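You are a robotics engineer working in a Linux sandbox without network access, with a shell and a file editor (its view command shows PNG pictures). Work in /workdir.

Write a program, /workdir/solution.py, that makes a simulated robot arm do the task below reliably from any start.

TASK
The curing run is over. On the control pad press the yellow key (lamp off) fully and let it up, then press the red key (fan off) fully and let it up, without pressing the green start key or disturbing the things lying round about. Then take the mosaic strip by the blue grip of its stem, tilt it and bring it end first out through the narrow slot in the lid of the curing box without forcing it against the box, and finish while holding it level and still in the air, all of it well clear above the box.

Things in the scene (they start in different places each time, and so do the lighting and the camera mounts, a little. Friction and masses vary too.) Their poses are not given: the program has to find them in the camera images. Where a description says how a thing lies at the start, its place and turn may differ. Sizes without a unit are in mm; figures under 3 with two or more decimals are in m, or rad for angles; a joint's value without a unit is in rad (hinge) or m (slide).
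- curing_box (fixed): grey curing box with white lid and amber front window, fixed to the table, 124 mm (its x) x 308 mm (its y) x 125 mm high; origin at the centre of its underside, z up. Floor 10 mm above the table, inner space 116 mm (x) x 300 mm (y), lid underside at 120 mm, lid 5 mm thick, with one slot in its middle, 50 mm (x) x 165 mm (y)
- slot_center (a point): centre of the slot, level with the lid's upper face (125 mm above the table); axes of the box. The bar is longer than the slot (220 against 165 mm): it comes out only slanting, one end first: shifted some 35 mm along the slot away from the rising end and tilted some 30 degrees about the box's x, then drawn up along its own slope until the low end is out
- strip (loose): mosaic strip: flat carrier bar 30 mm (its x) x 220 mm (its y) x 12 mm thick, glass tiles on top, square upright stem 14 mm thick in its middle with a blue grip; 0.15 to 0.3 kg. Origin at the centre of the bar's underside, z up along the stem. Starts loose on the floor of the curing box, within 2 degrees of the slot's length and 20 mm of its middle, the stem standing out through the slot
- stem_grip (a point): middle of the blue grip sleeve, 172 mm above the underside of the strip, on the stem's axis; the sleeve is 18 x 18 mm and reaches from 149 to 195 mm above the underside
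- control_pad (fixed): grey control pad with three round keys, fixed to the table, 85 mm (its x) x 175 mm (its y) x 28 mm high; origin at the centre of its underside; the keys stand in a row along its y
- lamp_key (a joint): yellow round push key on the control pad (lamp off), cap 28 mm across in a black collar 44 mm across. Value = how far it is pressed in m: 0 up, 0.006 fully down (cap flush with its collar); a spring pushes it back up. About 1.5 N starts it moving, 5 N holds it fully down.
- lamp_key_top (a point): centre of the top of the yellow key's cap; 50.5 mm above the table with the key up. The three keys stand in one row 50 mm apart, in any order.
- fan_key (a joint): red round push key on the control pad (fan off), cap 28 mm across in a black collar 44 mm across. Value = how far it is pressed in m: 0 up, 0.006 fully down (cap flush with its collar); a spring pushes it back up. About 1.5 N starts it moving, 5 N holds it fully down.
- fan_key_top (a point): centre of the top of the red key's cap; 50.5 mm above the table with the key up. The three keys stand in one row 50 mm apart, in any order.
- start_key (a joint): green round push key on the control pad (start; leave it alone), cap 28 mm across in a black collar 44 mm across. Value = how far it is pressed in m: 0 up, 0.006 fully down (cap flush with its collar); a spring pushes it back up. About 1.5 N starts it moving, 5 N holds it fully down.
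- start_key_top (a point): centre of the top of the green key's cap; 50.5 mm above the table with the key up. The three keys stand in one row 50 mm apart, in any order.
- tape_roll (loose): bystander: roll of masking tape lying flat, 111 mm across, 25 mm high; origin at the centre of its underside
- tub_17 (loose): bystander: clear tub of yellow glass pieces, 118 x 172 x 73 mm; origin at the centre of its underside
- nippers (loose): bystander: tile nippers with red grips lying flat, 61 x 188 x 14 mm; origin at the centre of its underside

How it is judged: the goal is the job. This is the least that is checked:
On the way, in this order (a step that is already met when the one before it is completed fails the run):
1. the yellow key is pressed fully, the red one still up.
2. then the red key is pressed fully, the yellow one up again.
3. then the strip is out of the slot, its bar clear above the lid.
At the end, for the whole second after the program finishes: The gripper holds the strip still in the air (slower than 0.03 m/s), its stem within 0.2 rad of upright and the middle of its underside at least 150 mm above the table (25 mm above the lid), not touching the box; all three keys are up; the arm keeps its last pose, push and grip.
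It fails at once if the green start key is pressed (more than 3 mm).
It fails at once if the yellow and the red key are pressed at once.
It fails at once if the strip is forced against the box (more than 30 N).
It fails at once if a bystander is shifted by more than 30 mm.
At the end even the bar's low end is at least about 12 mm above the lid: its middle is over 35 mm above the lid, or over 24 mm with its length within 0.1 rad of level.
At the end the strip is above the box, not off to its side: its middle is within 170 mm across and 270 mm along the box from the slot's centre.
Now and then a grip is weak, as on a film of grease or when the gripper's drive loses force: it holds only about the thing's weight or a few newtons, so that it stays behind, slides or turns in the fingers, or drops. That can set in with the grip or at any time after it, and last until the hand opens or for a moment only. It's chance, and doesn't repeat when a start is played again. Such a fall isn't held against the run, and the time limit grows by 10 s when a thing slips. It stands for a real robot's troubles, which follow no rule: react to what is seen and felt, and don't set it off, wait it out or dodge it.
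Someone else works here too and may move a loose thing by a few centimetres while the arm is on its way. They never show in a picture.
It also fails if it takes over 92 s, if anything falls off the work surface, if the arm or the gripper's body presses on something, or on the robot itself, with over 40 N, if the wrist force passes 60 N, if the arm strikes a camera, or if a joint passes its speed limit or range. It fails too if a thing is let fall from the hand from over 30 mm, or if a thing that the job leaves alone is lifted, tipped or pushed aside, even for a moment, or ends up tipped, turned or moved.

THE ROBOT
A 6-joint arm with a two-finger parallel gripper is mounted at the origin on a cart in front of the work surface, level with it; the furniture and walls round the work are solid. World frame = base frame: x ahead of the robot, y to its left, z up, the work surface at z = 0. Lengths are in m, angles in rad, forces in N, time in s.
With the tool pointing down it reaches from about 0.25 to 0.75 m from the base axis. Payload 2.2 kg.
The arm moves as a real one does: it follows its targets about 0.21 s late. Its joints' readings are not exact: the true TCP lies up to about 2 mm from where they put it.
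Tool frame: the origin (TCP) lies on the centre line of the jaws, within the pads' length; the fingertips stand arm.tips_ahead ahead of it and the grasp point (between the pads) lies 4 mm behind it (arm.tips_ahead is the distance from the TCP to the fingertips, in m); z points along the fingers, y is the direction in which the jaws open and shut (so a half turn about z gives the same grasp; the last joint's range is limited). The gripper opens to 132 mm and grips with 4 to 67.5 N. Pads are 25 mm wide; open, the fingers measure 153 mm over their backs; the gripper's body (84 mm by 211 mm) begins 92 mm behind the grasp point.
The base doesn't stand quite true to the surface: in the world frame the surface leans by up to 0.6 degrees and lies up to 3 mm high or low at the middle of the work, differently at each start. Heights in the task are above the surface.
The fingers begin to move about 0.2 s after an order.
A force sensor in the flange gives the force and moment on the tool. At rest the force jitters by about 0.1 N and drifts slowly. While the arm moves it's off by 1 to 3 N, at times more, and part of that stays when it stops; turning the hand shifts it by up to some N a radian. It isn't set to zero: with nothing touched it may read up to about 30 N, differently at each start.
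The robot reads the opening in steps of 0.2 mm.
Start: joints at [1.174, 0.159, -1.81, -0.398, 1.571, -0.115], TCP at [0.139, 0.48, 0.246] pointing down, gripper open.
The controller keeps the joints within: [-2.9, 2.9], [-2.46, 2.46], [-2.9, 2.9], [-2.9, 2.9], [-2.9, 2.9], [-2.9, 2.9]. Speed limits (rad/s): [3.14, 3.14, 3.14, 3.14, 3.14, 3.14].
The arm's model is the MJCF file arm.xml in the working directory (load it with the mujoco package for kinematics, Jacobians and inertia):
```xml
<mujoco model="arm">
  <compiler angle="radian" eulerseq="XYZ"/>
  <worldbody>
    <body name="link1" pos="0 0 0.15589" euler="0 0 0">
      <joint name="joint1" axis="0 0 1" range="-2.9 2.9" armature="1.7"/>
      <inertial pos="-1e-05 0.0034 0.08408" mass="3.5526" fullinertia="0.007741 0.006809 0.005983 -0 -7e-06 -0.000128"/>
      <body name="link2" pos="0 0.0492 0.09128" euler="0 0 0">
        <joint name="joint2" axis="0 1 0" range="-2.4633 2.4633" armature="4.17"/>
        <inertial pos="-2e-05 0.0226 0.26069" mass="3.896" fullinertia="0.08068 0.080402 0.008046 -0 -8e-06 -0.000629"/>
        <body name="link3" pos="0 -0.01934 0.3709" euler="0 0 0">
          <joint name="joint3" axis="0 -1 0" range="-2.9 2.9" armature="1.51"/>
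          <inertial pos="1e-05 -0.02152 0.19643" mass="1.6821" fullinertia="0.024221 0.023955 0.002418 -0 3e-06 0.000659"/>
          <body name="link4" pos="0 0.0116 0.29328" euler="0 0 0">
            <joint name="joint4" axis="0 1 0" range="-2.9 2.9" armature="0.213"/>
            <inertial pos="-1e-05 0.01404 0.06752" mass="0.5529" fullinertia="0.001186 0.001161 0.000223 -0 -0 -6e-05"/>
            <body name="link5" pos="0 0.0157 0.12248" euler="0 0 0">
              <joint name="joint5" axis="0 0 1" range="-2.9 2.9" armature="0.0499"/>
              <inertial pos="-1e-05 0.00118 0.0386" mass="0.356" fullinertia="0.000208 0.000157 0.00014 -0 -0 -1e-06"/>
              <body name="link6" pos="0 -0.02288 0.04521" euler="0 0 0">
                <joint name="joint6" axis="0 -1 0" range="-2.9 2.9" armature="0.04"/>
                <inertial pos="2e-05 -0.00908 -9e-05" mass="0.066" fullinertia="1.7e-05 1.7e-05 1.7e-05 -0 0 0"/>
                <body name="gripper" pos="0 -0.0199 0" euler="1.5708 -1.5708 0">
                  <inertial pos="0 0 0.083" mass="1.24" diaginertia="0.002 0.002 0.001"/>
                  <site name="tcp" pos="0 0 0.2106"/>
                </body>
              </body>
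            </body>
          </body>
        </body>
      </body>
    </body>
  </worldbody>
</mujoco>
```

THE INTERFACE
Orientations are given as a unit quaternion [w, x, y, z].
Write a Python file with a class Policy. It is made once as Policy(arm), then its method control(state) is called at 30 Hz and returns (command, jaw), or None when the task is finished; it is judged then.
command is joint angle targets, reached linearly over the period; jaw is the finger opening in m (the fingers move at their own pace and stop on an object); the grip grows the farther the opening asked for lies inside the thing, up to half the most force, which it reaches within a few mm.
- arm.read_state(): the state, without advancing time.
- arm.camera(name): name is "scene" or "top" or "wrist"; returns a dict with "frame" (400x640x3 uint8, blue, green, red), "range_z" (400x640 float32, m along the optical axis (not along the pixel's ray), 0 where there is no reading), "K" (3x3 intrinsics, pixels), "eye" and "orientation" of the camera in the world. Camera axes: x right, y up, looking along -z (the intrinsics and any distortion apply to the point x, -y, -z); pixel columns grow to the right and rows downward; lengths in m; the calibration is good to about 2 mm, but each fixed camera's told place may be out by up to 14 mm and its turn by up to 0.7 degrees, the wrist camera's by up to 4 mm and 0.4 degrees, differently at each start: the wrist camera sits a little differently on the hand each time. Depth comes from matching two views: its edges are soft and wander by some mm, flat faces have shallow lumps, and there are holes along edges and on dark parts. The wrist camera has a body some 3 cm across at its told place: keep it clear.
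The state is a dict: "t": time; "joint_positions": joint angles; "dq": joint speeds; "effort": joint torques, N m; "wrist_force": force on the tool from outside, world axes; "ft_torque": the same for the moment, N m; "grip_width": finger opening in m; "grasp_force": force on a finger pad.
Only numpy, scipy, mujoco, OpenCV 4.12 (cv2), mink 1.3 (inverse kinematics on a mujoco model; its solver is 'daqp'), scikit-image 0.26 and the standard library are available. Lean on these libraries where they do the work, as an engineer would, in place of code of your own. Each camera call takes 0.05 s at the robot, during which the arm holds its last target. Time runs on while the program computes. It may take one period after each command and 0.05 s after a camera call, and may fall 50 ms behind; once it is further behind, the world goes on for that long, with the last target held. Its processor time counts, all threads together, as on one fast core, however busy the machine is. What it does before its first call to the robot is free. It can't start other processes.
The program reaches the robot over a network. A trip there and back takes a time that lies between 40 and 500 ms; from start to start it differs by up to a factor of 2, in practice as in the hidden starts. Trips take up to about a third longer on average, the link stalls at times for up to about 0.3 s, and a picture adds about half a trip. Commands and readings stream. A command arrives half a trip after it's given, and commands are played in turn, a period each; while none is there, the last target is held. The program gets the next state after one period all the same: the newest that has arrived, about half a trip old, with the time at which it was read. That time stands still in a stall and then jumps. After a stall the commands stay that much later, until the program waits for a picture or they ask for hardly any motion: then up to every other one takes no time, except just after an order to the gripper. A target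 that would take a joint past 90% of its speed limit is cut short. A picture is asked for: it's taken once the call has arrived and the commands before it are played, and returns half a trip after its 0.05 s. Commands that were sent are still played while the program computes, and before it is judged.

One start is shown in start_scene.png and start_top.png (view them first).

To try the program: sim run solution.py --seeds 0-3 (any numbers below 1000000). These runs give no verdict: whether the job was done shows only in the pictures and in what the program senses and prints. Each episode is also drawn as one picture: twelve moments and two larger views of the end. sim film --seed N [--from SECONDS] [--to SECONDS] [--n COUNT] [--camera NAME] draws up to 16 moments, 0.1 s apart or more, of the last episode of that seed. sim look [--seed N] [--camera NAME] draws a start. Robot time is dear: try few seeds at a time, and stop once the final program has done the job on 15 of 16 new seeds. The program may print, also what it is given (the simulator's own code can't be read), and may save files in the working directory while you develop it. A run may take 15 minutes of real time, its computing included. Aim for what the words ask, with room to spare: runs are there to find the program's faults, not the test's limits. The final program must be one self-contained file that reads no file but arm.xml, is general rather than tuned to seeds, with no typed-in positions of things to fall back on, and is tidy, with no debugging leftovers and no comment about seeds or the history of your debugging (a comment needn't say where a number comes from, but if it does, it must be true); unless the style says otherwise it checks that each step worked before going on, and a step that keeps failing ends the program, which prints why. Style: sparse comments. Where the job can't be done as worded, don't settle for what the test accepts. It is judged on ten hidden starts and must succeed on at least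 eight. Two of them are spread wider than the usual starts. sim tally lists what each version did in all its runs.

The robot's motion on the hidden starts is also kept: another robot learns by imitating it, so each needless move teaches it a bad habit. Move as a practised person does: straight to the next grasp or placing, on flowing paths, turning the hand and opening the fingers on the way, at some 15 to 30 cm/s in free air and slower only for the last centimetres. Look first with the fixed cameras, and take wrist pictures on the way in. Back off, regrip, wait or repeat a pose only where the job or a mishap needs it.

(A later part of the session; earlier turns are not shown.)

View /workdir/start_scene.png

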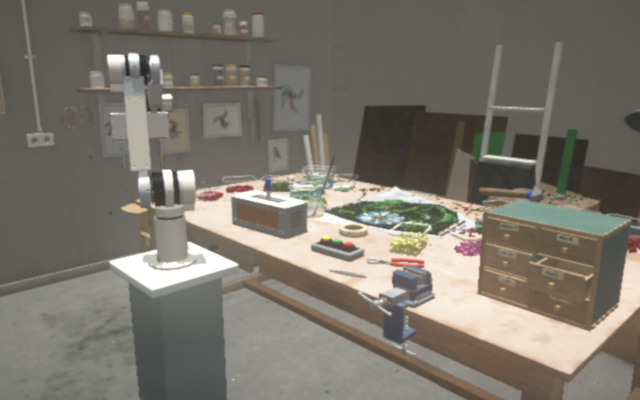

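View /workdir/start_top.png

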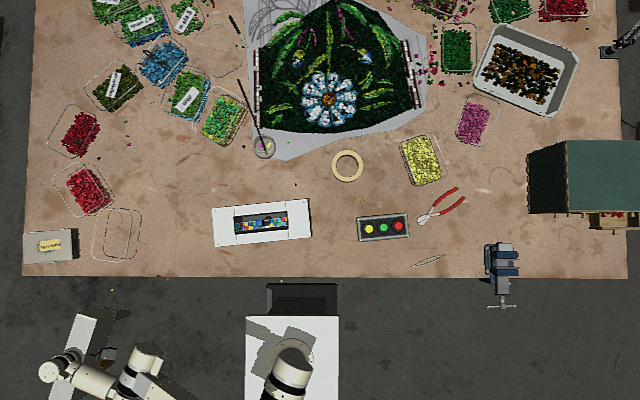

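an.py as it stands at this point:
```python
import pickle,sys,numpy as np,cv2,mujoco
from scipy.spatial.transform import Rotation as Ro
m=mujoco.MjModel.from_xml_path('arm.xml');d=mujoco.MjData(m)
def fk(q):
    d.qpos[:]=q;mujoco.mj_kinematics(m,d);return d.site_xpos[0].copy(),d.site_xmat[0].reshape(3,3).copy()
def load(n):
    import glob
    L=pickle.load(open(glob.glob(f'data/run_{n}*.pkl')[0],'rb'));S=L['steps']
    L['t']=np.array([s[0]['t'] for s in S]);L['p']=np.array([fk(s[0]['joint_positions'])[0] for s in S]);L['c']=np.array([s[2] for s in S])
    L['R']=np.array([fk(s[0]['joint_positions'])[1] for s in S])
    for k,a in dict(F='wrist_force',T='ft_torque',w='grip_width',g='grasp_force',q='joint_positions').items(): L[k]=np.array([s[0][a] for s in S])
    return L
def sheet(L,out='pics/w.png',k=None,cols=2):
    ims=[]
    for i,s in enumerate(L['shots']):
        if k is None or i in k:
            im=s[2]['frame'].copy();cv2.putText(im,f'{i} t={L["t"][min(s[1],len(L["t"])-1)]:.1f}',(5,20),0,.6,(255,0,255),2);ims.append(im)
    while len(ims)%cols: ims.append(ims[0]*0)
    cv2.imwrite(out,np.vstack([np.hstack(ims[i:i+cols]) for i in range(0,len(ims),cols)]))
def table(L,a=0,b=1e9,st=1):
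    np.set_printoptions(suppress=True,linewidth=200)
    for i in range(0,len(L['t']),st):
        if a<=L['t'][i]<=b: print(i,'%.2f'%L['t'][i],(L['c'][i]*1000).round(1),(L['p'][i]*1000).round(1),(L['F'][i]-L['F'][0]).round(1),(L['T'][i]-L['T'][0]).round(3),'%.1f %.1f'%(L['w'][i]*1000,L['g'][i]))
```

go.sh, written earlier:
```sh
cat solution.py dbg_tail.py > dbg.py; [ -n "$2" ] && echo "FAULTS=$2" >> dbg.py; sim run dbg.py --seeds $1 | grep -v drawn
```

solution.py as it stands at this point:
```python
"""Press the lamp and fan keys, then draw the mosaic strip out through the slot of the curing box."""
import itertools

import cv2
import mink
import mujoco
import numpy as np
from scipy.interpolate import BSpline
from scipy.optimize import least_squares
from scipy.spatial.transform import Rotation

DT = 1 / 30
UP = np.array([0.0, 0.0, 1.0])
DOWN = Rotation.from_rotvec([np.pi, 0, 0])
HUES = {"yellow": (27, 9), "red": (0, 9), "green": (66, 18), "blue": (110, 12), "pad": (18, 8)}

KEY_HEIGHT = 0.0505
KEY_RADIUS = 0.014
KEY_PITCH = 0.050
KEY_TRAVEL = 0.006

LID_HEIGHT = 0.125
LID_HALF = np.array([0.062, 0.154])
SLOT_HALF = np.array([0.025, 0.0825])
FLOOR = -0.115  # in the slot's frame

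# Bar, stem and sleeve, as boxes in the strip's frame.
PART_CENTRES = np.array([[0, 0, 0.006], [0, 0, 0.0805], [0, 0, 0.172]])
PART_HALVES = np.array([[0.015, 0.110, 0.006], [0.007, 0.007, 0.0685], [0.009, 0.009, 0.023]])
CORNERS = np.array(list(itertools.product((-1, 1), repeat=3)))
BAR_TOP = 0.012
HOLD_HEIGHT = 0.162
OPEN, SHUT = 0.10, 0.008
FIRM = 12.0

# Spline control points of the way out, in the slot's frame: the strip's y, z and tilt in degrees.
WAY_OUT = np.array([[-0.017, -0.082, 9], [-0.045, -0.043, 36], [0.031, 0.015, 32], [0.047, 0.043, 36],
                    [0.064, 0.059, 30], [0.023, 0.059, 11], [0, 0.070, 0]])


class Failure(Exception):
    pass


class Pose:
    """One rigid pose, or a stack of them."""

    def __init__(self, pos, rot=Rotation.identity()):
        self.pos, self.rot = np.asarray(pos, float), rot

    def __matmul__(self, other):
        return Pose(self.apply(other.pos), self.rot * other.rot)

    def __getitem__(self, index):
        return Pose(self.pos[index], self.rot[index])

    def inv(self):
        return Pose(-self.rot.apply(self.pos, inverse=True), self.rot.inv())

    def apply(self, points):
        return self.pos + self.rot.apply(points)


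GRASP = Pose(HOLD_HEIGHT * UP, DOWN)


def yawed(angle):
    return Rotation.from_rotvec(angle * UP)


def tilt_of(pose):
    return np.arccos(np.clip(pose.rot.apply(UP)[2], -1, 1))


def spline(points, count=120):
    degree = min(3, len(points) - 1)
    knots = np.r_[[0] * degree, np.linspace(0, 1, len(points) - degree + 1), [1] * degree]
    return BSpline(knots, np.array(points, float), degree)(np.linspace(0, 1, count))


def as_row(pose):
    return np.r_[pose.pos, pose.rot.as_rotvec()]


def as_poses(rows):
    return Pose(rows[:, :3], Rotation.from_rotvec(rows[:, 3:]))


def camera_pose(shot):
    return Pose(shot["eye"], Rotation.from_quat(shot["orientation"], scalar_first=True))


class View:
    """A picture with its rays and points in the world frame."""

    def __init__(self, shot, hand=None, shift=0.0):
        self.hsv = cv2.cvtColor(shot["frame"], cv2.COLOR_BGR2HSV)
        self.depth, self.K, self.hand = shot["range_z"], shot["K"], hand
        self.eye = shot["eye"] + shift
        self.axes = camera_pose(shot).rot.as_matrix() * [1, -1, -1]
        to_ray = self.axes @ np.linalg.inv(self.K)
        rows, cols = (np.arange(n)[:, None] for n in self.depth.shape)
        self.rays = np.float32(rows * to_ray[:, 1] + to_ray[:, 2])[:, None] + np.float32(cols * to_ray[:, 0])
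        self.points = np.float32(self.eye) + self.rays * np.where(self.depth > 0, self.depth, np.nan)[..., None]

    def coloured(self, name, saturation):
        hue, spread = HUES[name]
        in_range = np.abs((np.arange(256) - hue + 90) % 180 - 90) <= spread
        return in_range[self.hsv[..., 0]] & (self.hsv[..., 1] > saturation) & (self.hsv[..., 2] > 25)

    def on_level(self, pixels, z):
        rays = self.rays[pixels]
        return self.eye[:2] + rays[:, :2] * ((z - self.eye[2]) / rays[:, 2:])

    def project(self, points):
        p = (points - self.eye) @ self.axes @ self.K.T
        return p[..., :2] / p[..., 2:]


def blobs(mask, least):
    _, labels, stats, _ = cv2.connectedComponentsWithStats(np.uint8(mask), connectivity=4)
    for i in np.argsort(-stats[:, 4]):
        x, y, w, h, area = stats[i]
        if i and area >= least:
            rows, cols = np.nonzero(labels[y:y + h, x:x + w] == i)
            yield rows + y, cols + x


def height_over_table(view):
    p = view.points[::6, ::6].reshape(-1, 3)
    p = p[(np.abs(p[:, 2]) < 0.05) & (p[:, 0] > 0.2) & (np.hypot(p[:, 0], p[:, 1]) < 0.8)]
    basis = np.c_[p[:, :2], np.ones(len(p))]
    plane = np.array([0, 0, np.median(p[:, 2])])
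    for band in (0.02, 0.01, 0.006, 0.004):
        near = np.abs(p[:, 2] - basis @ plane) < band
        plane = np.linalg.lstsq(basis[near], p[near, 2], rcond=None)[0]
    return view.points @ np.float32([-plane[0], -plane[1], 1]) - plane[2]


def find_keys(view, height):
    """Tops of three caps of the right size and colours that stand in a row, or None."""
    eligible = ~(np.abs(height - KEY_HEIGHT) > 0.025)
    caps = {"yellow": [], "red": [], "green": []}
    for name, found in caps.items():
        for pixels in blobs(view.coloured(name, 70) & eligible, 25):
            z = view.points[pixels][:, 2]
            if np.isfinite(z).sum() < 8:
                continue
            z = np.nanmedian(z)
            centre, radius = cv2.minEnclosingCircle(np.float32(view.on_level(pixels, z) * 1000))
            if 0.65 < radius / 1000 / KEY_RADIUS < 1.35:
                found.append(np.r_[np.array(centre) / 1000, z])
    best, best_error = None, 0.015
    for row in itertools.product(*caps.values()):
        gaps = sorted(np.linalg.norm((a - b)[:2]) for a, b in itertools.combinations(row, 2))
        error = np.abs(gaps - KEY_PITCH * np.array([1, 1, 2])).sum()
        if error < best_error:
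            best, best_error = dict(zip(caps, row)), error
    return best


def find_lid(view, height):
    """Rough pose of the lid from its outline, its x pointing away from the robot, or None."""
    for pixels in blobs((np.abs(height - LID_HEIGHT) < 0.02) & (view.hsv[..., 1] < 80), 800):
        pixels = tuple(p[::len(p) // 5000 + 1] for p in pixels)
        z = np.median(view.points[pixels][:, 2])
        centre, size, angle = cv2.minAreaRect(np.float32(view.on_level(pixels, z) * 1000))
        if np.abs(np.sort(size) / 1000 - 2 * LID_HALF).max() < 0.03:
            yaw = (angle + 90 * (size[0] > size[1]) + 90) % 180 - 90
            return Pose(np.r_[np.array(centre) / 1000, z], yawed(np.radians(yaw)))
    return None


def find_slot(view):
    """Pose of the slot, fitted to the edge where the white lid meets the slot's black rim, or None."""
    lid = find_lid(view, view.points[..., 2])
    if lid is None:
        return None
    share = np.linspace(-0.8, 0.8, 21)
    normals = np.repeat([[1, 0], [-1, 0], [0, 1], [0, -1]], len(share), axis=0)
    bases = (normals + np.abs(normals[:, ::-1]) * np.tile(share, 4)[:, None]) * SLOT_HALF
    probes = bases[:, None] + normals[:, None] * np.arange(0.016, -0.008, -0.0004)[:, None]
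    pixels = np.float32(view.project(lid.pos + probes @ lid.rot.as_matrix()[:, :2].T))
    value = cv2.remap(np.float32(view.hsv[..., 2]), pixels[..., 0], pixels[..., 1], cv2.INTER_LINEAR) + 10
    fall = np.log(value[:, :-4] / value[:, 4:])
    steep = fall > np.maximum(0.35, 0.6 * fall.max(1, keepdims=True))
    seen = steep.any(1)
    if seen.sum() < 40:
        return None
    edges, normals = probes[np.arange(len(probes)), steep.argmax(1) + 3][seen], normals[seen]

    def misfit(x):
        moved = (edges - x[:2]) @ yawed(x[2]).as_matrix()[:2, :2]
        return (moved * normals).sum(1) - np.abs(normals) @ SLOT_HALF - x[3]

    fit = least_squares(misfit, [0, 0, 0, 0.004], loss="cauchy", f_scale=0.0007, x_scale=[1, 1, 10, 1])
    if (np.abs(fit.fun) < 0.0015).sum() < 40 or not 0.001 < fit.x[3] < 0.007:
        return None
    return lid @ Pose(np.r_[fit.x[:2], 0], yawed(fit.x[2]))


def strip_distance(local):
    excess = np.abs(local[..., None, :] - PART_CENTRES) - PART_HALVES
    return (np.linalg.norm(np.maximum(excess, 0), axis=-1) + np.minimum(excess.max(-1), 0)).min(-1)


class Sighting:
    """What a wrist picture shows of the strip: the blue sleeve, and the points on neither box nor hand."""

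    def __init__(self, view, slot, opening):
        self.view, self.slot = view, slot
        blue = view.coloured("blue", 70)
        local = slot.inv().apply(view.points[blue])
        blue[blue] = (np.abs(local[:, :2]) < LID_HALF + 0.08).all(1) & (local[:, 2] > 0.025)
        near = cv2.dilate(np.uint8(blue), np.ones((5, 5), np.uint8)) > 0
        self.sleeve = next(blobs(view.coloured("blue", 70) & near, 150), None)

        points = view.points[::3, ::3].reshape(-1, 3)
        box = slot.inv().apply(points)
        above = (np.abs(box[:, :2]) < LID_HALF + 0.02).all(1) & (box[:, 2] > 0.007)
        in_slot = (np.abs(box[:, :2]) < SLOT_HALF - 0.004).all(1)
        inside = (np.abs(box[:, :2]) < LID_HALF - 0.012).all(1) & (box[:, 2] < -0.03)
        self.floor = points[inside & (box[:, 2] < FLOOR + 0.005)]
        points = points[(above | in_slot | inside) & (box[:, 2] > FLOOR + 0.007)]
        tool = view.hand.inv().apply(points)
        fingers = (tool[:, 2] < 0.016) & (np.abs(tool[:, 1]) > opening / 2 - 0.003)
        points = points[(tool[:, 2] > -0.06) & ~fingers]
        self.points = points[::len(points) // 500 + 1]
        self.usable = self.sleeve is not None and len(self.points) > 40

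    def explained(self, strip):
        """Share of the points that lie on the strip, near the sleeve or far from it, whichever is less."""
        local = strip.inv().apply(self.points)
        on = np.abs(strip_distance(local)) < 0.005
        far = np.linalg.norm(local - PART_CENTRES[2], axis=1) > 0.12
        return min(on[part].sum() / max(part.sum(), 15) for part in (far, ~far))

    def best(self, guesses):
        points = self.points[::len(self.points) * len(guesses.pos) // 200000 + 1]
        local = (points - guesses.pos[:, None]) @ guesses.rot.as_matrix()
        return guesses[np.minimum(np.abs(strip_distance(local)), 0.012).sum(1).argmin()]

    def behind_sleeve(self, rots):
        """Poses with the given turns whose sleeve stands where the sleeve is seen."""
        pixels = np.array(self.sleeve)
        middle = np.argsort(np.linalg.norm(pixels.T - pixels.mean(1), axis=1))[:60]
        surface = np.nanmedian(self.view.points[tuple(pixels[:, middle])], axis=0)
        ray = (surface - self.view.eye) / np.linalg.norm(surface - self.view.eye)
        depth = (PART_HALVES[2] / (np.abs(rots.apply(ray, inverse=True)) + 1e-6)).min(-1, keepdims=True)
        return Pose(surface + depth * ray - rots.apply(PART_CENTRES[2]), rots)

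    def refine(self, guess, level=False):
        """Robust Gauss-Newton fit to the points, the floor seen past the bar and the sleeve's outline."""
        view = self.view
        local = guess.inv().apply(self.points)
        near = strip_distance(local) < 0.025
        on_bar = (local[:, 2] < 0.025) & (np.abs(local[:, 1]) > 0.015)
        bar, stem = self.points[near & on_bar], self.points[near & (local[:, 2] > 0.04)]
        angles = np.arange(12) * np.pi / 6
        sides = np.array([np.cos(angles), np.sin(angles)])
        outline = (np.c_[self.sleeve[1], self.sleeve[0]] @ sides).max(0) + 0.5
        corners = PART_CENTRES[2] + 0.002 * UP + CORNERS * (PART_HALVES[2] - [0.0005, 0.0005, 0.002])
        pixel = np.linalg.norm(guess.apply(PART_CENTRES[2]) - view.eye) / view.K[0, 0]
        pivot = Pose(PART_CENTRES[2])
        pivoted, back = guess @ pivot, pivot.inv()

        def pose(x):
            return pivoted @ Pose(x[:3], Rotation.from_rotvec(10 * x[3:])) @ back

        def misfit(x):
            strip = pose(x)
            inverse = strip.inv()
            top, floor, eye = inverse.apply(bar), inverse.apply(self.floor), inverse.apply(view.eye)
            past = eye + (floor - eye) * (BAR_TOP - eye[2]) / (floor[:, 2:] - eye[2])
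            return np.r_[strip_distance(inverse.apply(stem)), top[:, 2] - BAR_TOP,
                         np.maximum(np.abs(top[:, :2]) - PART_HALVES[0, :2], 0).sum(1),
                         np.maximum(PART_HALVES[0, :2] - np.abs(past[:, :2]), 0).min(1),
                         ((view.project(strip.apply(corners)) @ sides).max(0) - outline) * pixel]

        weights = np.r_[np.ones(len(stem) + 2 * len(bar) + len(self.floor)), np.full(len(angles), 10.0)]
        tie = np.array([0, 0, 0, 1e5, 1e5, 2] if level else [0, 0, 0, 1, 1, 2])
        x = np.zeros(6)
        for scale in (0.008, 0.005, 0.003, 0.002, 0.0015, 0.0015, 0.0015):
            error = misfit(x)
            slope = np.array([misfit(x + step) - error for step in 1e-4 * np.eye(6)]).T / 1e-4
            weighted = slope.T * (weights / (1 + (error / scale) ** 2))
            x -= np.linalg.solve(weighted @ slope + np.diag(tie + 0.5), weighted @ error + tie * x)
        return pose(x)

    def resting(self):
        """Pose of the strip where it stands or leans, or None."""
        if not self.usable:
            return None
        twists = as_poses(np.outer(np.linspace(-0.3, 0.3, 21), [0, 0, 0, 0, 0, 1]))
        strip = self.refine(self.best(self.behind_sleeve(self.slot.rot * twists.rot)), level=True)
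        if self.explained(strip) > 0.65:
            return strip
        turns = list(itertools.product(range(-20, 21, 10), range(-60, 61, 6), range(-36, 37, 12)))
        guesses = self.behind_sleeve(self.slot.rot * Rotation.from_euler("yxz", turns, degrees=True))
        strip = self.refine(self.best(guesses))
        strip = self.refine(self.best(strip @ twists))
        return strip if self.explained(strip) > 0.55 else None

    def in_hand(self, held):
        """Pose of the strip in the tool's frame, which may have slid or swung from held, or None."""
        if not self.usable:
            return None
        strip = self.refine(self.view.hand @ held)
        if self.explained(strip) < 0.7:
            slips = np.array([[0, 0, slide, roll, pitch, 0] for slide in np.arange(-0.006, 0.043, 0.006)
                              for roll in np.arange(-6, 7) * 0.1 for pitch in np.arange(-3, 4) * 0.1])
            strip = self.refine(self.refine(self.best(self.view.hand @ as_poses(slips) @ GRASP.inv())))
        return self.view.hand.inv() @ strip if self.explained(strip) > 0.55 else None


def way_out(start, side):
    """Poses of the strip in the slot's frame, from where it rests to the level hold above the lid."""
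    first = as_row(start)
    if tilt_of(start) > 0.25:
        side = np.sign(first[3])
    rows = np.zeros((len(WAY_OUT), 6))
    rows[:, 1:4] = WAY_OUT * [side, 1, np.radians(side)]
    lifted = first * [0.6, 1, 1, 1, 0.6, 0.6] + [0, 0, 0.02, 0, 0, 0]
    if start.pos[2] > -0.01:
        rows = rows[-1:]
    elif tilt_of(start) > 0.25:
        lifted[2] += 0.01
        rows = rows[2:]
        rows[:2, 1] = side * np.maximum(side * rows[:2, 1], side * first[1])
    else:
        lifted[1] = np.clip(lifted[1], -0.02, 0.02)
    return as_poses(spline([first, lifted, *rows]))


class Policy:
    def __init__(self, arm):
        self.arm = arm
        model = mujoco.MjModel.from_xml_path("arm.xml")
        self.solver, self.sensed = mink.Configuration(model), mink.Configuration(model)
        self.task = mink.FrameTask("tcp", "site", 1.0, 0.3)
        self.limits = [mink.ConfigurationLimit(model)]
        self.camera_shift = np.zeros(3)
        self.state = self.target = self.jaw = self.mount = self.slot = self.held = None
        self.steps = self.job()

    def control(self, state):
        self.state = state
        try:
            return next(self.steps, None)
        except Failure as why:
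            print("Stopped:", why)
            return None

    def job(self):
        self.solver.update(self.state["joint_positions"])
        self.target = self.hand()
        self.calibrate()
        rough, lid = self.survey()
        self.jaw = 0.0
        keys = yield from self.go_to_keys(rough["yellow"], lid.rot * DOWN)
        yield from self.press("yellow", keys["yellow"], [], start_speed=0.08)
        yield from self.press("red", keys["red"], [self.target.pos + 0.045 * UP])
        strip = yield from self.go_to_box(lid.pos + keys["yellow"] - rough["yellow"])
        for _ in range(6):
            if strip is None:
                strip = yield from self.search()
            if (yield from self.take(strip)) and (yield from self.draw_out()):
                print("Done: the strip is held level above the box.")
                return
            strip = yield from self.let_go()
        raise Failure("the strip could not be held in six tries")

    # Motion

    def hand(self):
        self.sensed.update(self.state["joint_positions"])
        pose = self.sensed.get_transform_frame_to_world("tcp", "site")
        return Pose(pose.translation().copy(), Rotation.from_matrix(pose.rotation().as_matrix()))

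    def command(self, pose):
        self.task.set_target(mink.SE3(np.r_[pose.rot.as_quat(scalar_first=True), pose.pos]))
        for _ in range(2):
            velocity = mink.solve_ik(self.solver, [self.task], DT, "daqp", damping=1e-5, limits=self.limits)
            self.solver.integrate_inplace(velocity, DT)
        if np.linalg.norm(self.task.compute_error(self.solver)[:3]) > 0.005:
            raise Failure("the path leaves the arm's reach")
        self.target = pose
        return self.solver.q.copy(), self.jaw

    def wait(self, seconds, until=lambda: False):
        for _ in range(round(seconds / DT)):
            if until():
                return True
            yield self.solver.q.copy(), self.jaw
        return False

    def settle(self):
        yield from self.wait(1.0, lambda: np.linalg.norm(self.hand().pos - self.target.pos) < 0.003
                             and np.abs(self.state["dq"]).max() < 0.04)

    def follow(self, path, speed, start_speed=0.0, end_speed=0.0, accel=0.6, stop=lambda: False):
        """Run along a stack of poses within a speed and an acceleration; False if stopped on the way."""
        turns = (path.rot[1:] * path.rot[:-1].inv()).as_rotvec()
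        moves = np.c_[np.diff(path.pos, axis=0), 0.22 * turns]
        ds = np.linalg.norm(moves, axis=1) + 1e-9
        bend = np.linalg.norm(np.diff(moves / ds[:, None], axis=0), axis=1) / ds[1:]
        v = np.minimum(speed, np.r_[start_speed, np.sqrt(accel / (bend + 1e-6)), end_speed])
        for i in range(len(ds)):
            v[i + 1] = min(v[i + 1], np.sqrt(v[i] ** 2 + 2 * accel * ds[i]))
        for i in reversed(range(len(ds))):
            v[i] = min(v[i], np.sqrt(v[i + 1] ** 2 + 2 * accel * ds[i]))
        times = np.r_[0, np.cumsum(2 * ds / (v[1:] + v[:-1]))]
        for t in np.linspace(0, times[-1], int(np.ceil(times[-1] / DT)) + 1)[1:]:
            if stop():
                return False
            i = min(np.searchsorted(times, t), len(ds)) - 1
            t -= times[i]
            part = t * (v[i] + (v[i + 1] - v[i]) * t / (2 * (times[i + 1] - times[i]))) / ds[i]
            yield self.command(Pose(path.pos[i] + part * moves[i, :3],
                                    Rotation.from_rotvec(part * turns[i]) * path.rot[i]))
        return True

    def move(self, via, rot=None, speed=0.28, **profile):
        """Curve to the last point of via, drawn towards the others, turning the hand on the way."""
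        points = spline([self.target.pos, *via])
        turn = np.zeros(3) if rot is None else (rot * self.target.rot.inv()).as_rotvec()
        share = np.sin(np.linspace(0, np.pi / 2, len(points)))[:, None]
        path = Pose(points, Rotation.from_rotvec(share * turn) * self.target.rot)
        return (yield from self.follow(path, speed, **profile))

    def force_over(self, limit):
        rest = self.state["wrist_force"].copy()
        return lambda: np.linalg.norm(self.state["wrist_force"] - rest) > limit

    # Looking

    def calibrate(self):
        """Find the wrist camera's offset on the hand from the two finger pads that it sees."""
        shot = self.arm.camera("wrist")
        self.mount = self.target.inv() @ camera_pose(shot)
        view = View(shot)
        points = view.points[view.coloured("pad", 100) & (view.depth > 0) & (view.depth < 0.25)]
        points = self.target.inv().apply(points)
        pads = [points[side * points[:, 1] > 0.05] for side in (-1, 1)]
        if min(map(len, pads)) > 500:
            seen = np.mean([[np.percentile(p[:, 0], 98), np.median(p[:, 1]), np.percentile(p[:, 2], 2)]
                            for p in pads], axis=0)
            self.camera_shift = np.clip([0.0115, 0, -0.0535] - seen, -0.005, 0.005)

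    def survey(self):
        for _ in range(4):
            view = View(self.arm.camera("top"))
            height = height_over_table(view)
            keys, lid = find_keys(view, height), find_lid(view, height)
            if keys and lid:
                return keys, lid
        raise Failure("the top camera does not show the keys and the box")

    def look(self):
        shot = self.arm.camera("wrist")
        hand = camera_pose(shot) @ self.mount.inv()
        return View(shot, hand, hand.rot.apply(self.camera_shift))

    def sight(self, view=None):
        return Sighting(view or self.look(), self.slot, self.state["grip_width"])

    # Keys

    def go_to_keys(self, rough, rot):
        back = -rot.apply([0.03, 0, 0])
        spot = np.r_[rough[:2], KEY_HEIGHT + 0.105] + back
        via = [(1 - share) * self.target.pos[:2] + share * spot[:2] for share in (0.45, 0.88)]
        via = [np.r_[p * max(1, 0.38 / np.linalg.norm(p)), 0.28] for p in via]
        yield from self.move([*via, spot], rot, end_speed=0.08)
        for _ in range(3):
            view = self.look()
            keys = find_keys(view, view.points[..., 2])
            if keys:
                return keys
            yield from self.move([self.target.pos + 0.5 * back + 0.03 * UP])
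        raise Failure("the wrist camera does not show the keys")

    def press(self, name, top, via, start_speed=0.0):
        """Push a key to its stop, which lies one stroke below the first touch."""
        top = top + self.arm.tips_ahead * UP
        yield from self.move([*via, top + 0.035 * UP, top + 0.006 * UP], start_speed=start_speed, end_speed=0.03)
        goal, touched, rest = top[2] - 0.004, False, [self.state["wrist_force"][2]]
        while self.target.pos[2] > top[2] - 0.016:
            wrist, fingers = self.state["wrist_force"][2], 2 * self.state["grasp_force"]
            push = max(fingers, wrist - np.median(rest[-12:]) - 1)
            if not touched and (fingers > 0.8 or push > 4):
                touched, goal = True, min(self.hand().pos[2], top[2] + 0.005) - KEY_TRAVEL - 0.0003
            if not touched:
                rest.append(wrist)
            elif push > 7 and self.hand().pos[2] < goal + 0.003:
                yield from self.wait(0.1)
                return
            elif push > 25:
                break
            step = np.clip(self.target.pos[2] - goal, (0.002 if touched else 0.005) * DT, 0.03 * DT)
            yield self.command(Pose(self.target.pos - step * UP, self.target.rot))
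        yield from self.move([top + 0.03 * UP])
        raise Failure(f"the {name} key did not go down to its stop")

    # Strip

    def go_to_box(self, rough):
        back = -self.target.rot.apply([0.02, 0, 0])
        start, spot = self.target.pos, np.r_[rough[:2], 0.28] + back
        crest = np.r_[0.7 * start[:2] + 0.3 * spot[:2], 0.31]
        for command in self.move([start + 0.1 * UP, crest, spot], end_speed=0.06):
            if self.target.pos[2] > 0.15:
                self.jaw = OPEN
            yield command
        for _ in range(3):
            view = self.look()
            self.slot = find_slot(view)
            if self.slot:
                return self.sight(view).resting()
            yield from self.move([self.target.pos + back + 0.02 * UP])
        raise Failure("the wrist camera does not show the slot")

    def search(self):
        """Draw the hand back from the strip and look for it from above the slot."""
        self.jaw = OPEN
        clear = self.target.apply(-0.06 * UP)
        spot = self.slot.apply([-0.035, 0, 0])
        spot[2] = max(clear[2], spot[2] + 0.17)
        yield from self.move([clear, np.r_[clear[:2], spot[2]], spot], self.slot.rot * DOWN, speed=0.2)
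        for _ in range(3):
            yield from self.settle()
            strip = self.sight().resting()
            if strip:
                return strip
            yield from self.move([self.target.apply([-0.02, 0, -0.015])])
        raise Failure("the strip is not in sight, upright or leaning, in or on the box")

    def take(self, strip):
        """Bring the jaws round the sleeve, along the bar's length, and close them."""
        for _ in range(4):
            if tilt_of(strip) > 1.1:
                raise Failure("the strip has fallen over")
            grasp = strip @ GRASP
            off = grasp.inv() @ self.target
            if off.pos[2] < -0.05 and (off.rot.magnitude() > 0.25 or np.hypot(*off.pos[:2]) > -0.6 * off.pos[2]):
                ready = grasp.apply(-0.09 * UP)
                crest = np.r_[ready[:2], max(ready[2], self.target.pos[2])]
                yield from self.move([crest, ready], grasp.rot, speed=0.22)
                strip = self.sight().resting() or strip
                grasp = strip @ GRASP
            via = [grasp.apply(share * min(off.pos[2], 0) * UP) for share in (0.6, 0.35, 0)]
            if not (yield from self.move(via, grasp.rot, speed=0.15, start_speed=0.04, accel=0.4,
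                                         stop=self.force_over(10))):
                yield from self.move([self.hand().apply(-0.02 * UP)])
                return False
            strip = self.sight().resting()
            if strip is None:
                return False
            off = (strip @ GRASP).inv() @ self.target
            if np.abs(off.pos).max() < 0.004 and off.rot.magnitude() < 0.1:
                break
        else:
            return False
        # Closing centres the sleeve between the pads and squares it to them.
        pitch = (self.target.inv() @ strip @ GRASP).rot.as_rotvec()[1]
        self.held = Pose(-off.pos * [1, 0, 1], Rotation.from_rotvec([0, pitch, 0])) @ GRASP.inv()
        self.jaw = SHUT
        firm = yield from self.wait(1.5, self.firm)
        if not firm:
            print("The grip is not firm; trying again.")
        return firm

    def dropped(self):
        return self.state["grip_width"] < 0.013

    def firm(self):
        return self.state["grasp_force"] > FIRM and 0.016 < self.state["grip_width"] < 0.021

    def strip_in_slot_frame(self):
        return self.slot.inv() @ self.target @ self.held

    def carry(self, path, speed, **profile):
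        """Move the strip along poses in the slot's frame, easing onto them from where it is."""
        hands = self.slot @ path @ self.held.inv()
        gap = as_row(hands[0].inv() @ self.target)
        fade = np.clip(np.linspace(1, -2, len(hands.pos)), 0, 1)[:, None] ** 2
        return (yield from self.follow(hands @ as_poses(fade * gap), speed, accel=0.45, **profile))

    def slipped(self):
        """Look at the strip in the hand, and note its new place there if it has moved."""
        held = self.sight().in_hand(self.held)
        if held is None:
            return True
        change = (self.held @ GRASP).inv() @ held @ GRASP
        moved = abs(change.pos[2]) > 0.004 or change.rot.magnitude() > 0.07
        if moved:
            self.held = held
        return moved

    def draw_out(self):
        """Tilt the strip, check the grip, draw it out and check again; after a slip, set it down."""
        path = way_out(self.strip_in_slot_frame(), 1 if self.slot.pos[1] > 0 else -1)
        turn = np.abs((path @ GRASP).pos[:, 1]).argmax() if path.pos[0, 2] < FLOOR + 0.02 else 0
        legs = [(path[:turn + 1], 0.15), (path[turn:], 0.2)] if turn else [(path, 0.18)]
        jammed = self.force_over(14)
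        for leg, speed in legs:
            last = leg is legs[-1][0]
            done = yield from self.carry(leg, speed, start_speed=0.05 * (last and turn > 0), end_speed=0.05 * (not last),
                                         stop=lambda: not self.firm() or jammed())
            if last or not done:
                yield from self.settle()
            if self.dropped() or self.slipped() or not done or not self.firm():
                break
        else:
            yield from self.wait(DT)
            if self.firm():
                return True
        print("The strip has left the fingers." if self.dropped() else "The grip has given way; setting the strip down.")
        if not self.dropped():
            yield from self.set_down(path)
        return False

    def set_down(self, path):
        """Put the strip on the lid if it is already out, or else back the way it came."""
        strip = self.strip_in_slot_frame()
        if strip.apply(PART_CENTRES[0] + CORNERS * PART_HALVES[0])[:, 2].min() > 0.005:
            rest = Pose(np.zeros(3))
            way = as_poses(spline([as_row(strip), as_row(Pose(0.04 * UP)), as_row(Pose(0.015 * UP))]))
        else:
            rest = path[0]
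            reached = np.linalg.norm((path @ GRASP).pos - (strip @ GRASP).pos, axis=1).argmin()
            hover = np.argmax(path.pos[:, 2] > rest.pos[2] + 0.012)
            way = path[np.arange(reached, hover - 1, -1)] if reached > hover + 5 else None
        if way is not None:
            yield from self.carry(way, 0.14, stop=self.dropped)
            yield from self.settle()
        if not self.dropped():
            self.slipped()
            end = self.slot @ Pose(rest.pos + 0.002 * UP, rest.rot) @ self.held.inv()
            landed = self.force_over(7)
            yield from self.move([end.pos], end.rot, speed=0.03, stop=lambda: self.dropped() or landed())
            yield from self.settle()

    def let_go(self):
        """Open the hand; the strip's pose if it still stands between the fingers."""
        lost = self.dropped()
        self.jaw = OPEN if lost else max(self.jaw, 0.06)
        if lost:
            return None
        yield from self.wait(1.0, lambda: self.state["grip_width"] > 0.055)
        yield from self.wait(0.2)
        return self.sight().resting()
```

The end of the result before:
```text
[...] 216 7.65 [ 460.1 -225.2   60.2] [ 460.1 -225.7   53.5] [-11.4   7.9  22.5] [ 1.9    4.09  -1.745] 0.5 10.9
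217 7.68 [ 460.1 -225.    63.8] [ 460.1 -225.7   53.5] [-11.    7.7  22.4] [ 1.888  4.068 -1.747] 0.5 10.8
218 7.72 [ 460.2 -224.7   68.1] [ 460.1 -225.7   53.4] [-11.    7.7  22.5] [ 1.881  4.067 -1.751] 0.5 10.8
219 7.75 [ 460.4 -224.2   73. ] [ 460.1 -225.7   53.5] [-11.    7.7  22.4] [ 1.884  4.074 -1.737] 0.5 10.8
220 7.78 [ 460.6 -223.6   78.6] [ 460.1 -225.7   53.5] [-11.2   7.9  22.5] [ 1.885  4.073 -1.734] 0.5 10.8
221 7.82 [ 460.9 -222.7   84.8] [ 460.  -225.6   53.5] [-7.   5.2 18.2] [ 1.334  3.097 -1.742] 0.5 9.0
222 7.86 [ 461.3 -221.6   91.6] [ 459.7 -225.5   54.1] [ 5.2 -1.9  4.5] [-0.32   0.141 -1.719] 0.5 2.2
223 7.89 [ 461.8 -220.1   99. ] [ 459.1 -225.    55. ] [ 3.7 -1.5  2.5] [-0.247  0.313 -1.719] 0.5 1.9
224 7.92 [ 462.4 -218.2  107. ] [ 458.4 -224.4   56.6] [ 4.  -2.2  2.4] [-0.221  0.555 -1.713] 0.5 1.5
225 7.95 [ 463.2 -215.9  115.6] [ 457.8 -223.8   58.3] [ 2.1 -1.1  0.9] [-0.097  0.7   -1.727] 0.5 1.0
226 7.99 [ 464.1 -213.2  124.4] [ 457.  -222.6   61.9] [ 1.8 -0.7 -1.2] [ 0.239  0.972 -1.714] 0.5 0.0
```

```bash
cd /workdir; python - <<'E'
s=open('solution.py').read()
def rep(a,b):
    global s
    assert s.count(a)==1,a
    s=s.replace(a,b)
rep('''        """Push a key to its stop, which lies one stroke below the first touch."""''','''        """Push a key to its stop, whose height follows from the spring's force at the first touch."""''')
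rep('''                touched, goal = True, min(self.hand().pos[2], top[2] + 0.005) - KEY_TRAVEL - 0.0003
''','''                left = np.interp(fingers, KEY_SPRING, [KEY_TRAVEL, 0])
                touched, goal = True, min(self.hand().pos[2], top[2] + 0.005) - left
''')
rep("KEY_TRAVEL = 0.006\n","KEY_TRAVEL = 0.006\nKEY_SPRING = (1.5, 5.0)\n")
rep("OPEN, SHUT = 0.10, 0.008","OPEN, AJAR, SHUT = 0.10, 0.06, 0.008")
a=s.index('    def take(');b=s.index('    def dropped(')
s=s[:a]+'''    def line_up(self, strip):
        """Bring the hand onto the stem's axis, some way off, unless it can go straight in from where it is."""
        off = (strip @ GRASP).inv() @ self.target
        if off.rot.magnitude() < 0.3 and np.hypot(*off.pos[:2]) < max(self.jaw / 2, -0.6 * off.pos[2]):
            return strip
        if self.target.pos[2] < strip.apply(PART_CENTRES[2])[2] + 0.06:
            strip = yield from self.search()
        if tilt_of(strip) > 1.05:
            raise Failure("the strip has fallen over")
        grasp = strip @ GRASP
        ready = grasp.apply(-0.09 * UP)
        self.jaw = AJAR if tilt_of(strip) > LEANING else OPEN
        yield from self.move([np.r_[ready[:2], max(ready[2], self.target.pos[2])], ready], grasp.rot, speed=0.22)
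        return strip

    def take(self, strip):
        """Bring the jaws round the sleeve, along the bar's length, and close them."""
        for _ in range(4):
            grasp = (yield from self.line_up(strip)) @ GRASP
            away = min(grasp.inv().apply(self.target.pos)[2], 0)
            via = [grasp.apply(share * away * UP) for share in (0.6, 0.35, 0)]
            if not (yield from self.move(via, grasp.rot, speed=0.15, start_speed=0.04, accel=0.4,
                                         stop=self.force_over(10))):
                print("The hand met something on its way to the sleeve.")
                yield from self.move([self.hand().apply(-0.02 * UP)])
                return False
            strip = self.sight().resting()
            if strip is None:
                return False
            off = (strip @ GRASP).inv() @ self.target
            if np.abs(off.pos).max() < 0.004 and off.rot.magnitude() < 0.1:
                break
        else:
            return False
        # Closing centres the sleeve between the pads and squares it to them.
        swing = Rotation.from_rotvec(off.rot.inv().as_rotvec() * [0, 1, 0])
        self.held = Pose(-off.pos * [1, 0, 1], swing) @ GRASP.inv()
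        self.jaw = SHUT
        firm = yield from self.wait(1.5, self.firm)
        if not firm:
            print("The fingers have no firm hold.")
        return firm

'''+s[b:]
a=s.index('    def draw_out(');b=s.index('    def set_down(')
s=s[:a]+'''    def progress(self, path):
        hand = (self.strip_in_slot_frame() @ GRASP).pos
        return np.linalg.norm((path @ GRASP).pos - hand, axis=1).argmin()

    def draw_out(self):
        """Tilt the strip, check the grip, draw it out and check again; after a slip, set it down."""
        path = way_out(self.strip_in_slot_frame(), 1 if self.slot.pos[1] > 0 else -1)
        end = len(path.pos) - 1
        turn = np.abs((path @ GRASP).pos[:, 1]).argmax() if path.pos[0, 2] < FLOOR + 0.02 else 0
        jammed = self.force_over(14)
        at, pace = 0, 0.0
        for _ in range(5):
            goal, speed, end_speed = (turn, 0.15, 0.05) if at < turn else (end, 0.2, 0.0)
            done = yield from self.carry(path[min(at, goal - 2):goal + 1], speed, start_speed=pace,
                                         end_speed=end_speed, stop=lambda: not self.firm() or jammed())
            at, pace = (goal, end_speed) if done else (min(self.progress(path), end - 1), 0.0)
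            if not pace:
                yield from self.settle()
            if self.dropped() or self.slipped():
                break
            if not pace:
                yield from self.wait(DT)
                if not self.firm() or jammed():
                    break
            if at == end:
                return True
        if self.dropped():
            print("The strip has left the fingers.")
        else:
            print("The strip has slipped or caught, or the grip is weak; setting it down.")
            yield from self.set_down(path)
        return False

'''+s[b:]
rep('''            reached = np.linalg.norm((path @ GRASP).pos - (strip @ GRASP).pos, axis=1).argmin()
''','''            reached = self.progress(path)
''')
rep('''        lost = self.dropped()
        self.jaw = OPEN if lost else max(self.jaw, 0.06)
        if lost:
            return None
        yield from self.wait(1.0, lambda: self.state["grip_width"] > 0.055)
''','''        if self.dropped():
            return None
        self.jaw = max(self.jaw, AJAR)
        yield from self.wait(1.0, lambda: self.state["grip_width"] > AJAR - 0.005)
''')
s=s.replace("tilt_of(start) > 0.25","tilt_of(start) > LEANING")
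rep("FIRM = 12.0\n","FIRM = 12.0\nLEANING = 0.25\n")
open('solution.py','w').write(s)
E
sh go.sh 13-15 "[(0.054,0.04,8)]"; sh go.sh 16 "[(0.069,0.0176,90)]"
```

```text
seed 13: ran (30.19 s)
  peaks (forces smoothed over 0.04 s; joint_speed as a share of its limit): {'wrist_N': 11.56, 'joint_speed': 0.35}
  printed:
    10.4 rest [-2.1, 18.1, -115.5, 0.0, 0.0, -1.1] 0.84 377
    11.6 rest [-2.8, 18.8, -115.1, 0.0, 0.0, -2.7] 0.85 493
    13.8 hand [-0.9, -0.3, -0.2, -0.5, -0.3, 0.2] 0.81 450
    14.9 inject (0.054, 0.04, 8)
    The strip has left the fingers.
    17.0 rest [2.8, 13.7, -114.9, 0.0, 0.0, 0.8] 0.8 385
    18.9 rest [1.9, 14.5, -115.1, 0.0, 0.0, 1.0] 0.82 440
    21.2 hand [-1.4, -0.1, 0.3, -0.5, -0.1, 0.4] 0.82 421
    23.9 hand [-0.9, -0.4, 5.7, -0.4, -0.6, 0.2] 0.85 407
    The strip has slipped or caught, or the grip is weak; setting it down.
    25.1 hand [-0.9, -0.4, 5.6, -0.5, -0.5, 0.1] 0.86 412
    26.6 rest [0.0, 0.7, -0.1, 0.0, 0.0, 0.0] 0.82 439
    26.9 rest [3.0, 0.6, -0.2, 0.0, 0.0, 0.3] 0.84 443
    28.7 hand [0.6, -0.3, -0.1, -0.3, 0.4, 0.2] 0.86 421
    Done: the strip is held level above the box.
    data/run_6b5115.pkl slot [607.5, 220.2, 124.1, 0.0, 0.0, -20.9]
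seed 14: ran (27.72 s)
  peaks (forces smoothed over 0.04 s; joint_speed as a share of its limit): {'wrist_N': 12.69, 'joint_speed': 0.25}
  printed:
    10.1 rest [1.2, 2.2, -115.3, 0.0, 0.0, 1.2] 0.77 328
    11.3 rest [0.8, 2.5, -115.4, 0.0, 0.0, 1.9] 0.8 435
    13.5 hand [-0.8, -0.3, 0.2, -0.2, 0.0, 0.2] 0.84 436
    14.5 inject (0.054, 0.04, 8)
    The strip has left the fingers.
    16.6 rest [0.3, -31.8, -115.4, 0.0, 0.0, -2.1] 0.82 346
    18.6 rest [0.1, -31.4, -115.4, 0.0, 0.0, 2.0] 0.73 415
    20.0 hand [-0.6, -0.2, 8.7, -0.8, 0.6, 0.5] 0.81 366
    The strip has slipped or caught, or the grip is weak; setting it down.
    20.0 hand [-0.7, -0.2, 9.3, -0.8, 0.6, 0.6] 0.82 355
    21.5 rest [-1.2, -31.7, -115.1, 0.0, 0.0, -0.5] 0.74 404
    21.9 rest [-1.2, -31.8, -115.3, 0.0, 0.0, 1.2] 0.81 413
    23.9 hand [0.1, -0.3, 0.4, -0.2, 0.0, 0.2] 0.82 441
    26.2 hand [0.1, -0.5, 0.3, -0.1, -0.4, 0.4] 0.84 410
    Done: the strip is held level above the box.
    data/run_dc87b9.pkl slot [519.9, 56.0, 123.1, 0.0, 0.0, 20.3]
seed 15: ran (24.58 s)
  peaks (forces smoothed over 0.04 s; joint_speed as a share of its limit): {'wrist_N': 11.18, 'joint_speed': 0.26}
  printed:
    10.0 rest [0.7, -14.1, -115.2, 0.0, 0.0, -0.5] 0.82 316
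    11.2 rest [1.4, -15.2, -115.5, 0.0, 0.0, -1.1] 0.82 456
    13.3 hand [0.6, -0.6, 0.4, 0.3, -0.6, 0.1] 0.81 461
    14.4 inject (0.054, 0.04, 8)
    The strip has left the fingers.
    16.5 rest [-1.1, 0.2, -115.0, 0.0, 0.0, 0.4] 0.8 402
    18.5 rest [0.1, 0.0, -115.4, 0.0, 0.0, 1.0] 0.85 341
    20.7 hand [0.7, -0.6, 0.7, 0.3, -0.5, 0.2] 0.83 449
    23.1 hand [0.8, -0.6, 0.5, 0.3, -0.6, 0.2] 0.86 426
    Done: the strip is held level above the box.
    data/run_453f2e.pkl slot [576.1, 160.6, 123.5, 0.0, 0.0, 1.0]
3 run
seed 16: ran (16.87 s)
  peaks (forces smoothed over 0.04 s; joint_speed as a share of its limit): {'wrist_N': 17.34, 'joint_speed': 0.28}
  printed:
    9.8 rest [1.1, -18.2, -115.3, 0.0, 0.0, 0.7] 0.72 313
    10.9 rest [0.9, -17.8, -115.3, 0.0, 0.0, -0.3] 0.78 448
    13.1 hand [-0.4, -0.3, 0.2, -0.5, -0.4, 0.4] 0.82 447
    14.8 inject (0.069, 0.0176, 90)
    15.4 hand [-0.2, -0.3, 0.1, -0.6, -0.5, 0.1] 0.86 415
    Done: the strip is held level above the box.
    data/run_c8bacf.pkl slot [456.8, 248.5, 125.4, 0.0, 0.0, 4.3]
1 run
```

```bash
cd /workdir; cat > t4.py <<'E'
from an import *
from solution import *
import solution as S,geo
np.set_printoptions(suppress=True,linewidth=200)
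sc=[1e3,1e3,1e3,57.3,57.3,57.3]
for n in ('adce','5dc2','264e','3dde','343d'):
    L=load(n);sh=L['shots'];mount=as_poses(L['mount'][None])[0];slot=as_poses(L['slot'][None])[0];k=5
    hand=camera_pose(sh[k][2])@mount.inv();s=Sighting(View(sh[k][2],hand,hand.rot.apply(L['shift'])),slot,.018)
    o=s.resting();print(o and (as_row(slot.inv()@o)*sc).round(1),(as_row(slot.inv()@hand@GRASP.inv())*sc).round(1))
# kinematic mock of a regrasp from a leaning rest
class A: tips_ahead=.008
for pos,yaw in (((.6,.22),-.4),((.43,.08),.5),((.45,.31),.6),((.64,.3),0)):
 for st in ((5,-53,34),(58,-30,50),(-58,-30,-50)):
    P=Policy(A());P.slot=Pose([*pos,.125],yawed(yaw));strip=P.slot@Pose([.002,st[0]/1e3,st[1]/1e3],Ro.from_rotvec([np.radians(st[2]),.03,.02]))
    q=L['q'][sh[3][1]];P.solver.update(q);P.state=dict(joint_positions=q,dq=np.zeros(6),wrist_force=np.zeros(3),grip_width=.008,grasp_force=0);P.target=P.hand();P.jaw=SHUT
    for c in P.move([P.slot.apply([0,-.05*np.sign(st[2]),.17])],P.slot.rot*Ro.from_rotvec([np.sign(st[2])*.55,0,0])*DOWN): pass
    class Sg:
        def resting(s): return strip
        def in_hand(s,h): return h
    P.sight=lambda v=None:Sg()
    def run():
        s=yield from P.search()
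        print('take',(yield from P.take(s)),end=' ');print('out',(yield from P.draw_out()),end=' ')
    Q=[];dmin=1;zmin=1
    try:
      for q,j in run():
        P.state.update(joint_positions=q,grip_width=max(j,.018),grasp_force=33*(j<.018));Q.append(q)
        f=np.array([[x,s*(j/2+y),z] for x in(-.012,0,.012) for s in(-1,1) for y in(0,.01) for z in (.008,-.01,-.03,-.05)])
        if j>.02: dmin=min(dmin,strip_distance(strip.inv().apply(P.target.apply(f))).min())
        zmin=min(zmin,P.target.apply(np.r_[f,[[0,.105,-.096],[0,-.105,-.096]]])[:,2].min()-.125)
    except Failure as e: print(e,end=' ')
    Q=np.array(Q);print(pos,st,'t %.1f vmax %.2f finger-strip %.3f over lid %.3f'%(len(Q)/30,np.abs(np.diff(Q,axis=0)).max()*30,dmin,zmin),np.abs(Q).max(0).round(1))
E
python t4.py; sh go.sh 17-18 "[(0.05,0.0179,45)]"; sh go.sh 19-20 "[(0.06,0.03,8)]"
```

```text
[  1.4 -28.9 -49.3  26.2  -0.1   0.7] [  0.8 -29.1 -49.   26.3  -0.2   0.2]
[ -2.6 -32.3 -51.3  26.1   0.7   0.4] [ -1.4 -30.4 -52.8  26.6   0.1  -0. ]
[  2.4 -31.4 -49.   26.6   0.1  -0.4] [  3.5 -30.8 -50.9  26.6  -0.2   0. ]
[  1.2 -30.1 -48.3  26.   -0.6   0.9] [  0.6 -28.2 -50.1  26.5  -0.2   0.3]
[ -2.  -30.7 -48.6  25.9   0.4   0.9] [  0.5 -28.9 -49.8  26.4  -0.1   0.2]
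take True out True (0.6, 0.22) (5, -53, 34) t 5.6 vmax 1.18 finger-strip 0.018 over lid 0.052 [0.3 0.5 1.9 0.9 2.2 0.7]
take True out True (0.6, 0.22) (58, -30, 50) t 6.0 vmax 1.18 finger-strip 0.021 over lid 0.038 [0.3 0.5 2.  1.2 2.4 0.7]
seed 17: ran (21.78 s)
  peaks (forces smoothed over 0.04 s; joint_speed as a share of its limit): {'wrist_N': 13.88, 'joint_speed': 0.24}
  printed:
    10.2 rest [-1.3, -4.9, -115.2, 0.0, 0.0, -0.4] 0.78 344
    11.4 rest [-1.5, -4.2, -115.1, 0.0, 0.0, -0.1] 0.86 339
    13.5 hand [-0.7, -0.4, 0.3, 0.0, -0.4, -0.2] 0.84 421
    14.5 inject (0.05, 0.0179, 45)
    15.3 hand [-0.6, -0.4, 0.3, -0.5, -0.3, 0.2] 0.84 422
    The strip has slipped or caught, or the grip is weak; setting it down.
    16.8 hand [-0.6, -0.3, 0.3, -0.5, -0.2, 0.2] 0.84 433
    18.3 rest [0.4, -1.1, -0.3, 0.0, 0.0, 0.1] 0.85 447
    18.6 rest [0.0, -1.1, -0.3, 0.0, 0.0, 0.1] 0.84 461
    20.3 hand [0.6, -0.4, 0.1, 0.1, -0.5, 0.3] 0.83 426
    Done: the strip is held level above the box.
    data/run_3b7a6c.pkl slot [481.1, 67.9, 126.0, 0.0, 0.0, -22.4]
seed 18: ran (21.65 s)
  peaks (forces smoothed over 0.04 s; joint_speed as a share of its limit): {'wrist_N': 14.31, 'joint_speed': 0.31}
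  printed:
    10.1 rest [-0.5, -13.9, -115.9, 0.0, 0.0, 3.5] 0.75 306
    11.3 rest [-1.0, -14.5, -115.0, 0.0, 0.0, 4.5] 0.82 479
    13.5 hand [-1.1, -0.3, -1.0, -0.5, 0.5, 0.4] 0.83 447
    14.4 inject (0.05, 0.0179, 45)
    15.3 hand [-1.0, -0.3, -0.4, -0.5, 0.9, 0.2] 0.87 434
    The strip has slipped or caught, or the grip is weak; setting it down.
    16.6 hand [-1.0, -0.4, -0.5, -0.4, 0.5, -0.2] 0.86 432
    18.1 rest [1.5, -1.0, -0.2, 0.0, 0.0, 1.2] 0.85 447
    18.4 rest [1.2, -1.0, -0.3, 0.0, 0.0, 1.1] 0.85 458
    20.2 hand [0.0, -0.3, -0.3, 0.0, 0.3, 0.7] 0.84 434
    Done: the strip is held level above the box.
    data/run_7efd4f.pkl slot [482.0, 226.2, 124.8, 0.0, 0.0, -23.5]
2 run
seed 19: ran (21.92 s)
  peaks (forces smoothed over 0.04 s; joint_speed as a share of its limit): {'wrist_N': 14.03, 'joint_speed': 0.25}
  printed:
    10.3 rest [0.1, 7.7, -115.0, 0.0, 0.0, -0.2] 0.82 363
    11.4 rest [-0.7, 6.6, -115.6, 0.0, 0.0, -1.3] 0.83 460
    13.7 hand [-1.4, -0.3, 0.8, 0.2, 0.3, 0.3] 0.82 450
    15.0 inject (0.06, 0.03, 8)
    The strip has left the fingers.
    17.2 rest [1.1, 22.2, 0.1, 0.0, 0.0, -0.2] 0.82 316
    18.6 rest [-0.4, 19.4, -0.7, 0.0, 0.0, 0.1] 0.84 425
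    20.4 hand [-1.9, -0.4, 1.0, 0.1, 0.2, 0.6] 0.85 415
    Done: the strip is held level above the box.
    data/run_5c9dda.pkl slot [474.3, 272.1, 126.0, 0.0, 0.0, -4.3]
seed 20: ran (21.64 s)
  peaks (forces smoothed over 0.04 s; joint_speed as a share of its limit): {'wrist_N': 13.24, 'joint_speed': 0.26}
  printed:
    10.2 rest [-0.6, -16.8, -115.6, 0.0, 0.0, 1.4] 0.77 307
    11.4 rest [-0.6, -16.9, -115.0, 0.0, 0.0, 2.5] 0.8 463
    13.6 hand [-0.2, -0.3, -0.8, -0.6, 0.1, 0.4] 0.82 427
    14.9 inject (0.06, 0.03, 8)
    The strip has left the fingers.
    16.9 rest [0.0, 17.8, -0.9, 0.0, 0.0, 2.9] 0.82 310
    18.3 rest [-0.5, 17.3, -0.4, 0.0, 0.0, 1.2] 0.85 425
    20.1 hand [-0.3, -0.3, -0.5, -0.1, -0.2, 0.9] 0.83 428
    Done: the strip is held level above the box.
    data/run_1c386b.pkl slot [484.2, 221.0, 121.3, 0.0, 0.0, -7.5]
2 run
Traceback (most recent call last):
  File "/workdir/t4.py", line 16, in <module>
    for c in P.move([P.slot.apply([0,-.05*np.sign(st[2]),.17])],P.slot.rot*Ro.from_rotvec([np.sign(st[2])*.55,0,0])*DOWN): pass
             ~~~~~~^^^^^^^^^^^^^^^^^^^^^^^^^^^^^^^^^^^^^^^^^^^^^^^^^^^^^^^^^^^^^^^^^^^^^^^^^^^^^^^^^^^^^^^^^^^^^^^^^^^^^^
  File "/workdir/solution.py", line 431, in move
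    return (yield from self.follow(path, speed, **profile))
            ^^^^^^^^^^^^^^^^^^^^^^^^^^^^^^^^^^^^^^^^^^^^^^
  File "/workdir/solution.py", line 421, in follow
    yield self.command(Pose(path.pos[i] + part * moves[i, :3],
          ~~~~~~~~~~~~^^^^^^^^^^^^^^^^^^^^^^^^^^^^^^^^^^^^^^^^
  File "/workdir/solution.py", line 388, in command
    raise Failure("the path leaves the arm's reach")
solution.Failure: the path leaves the arm's reach
```

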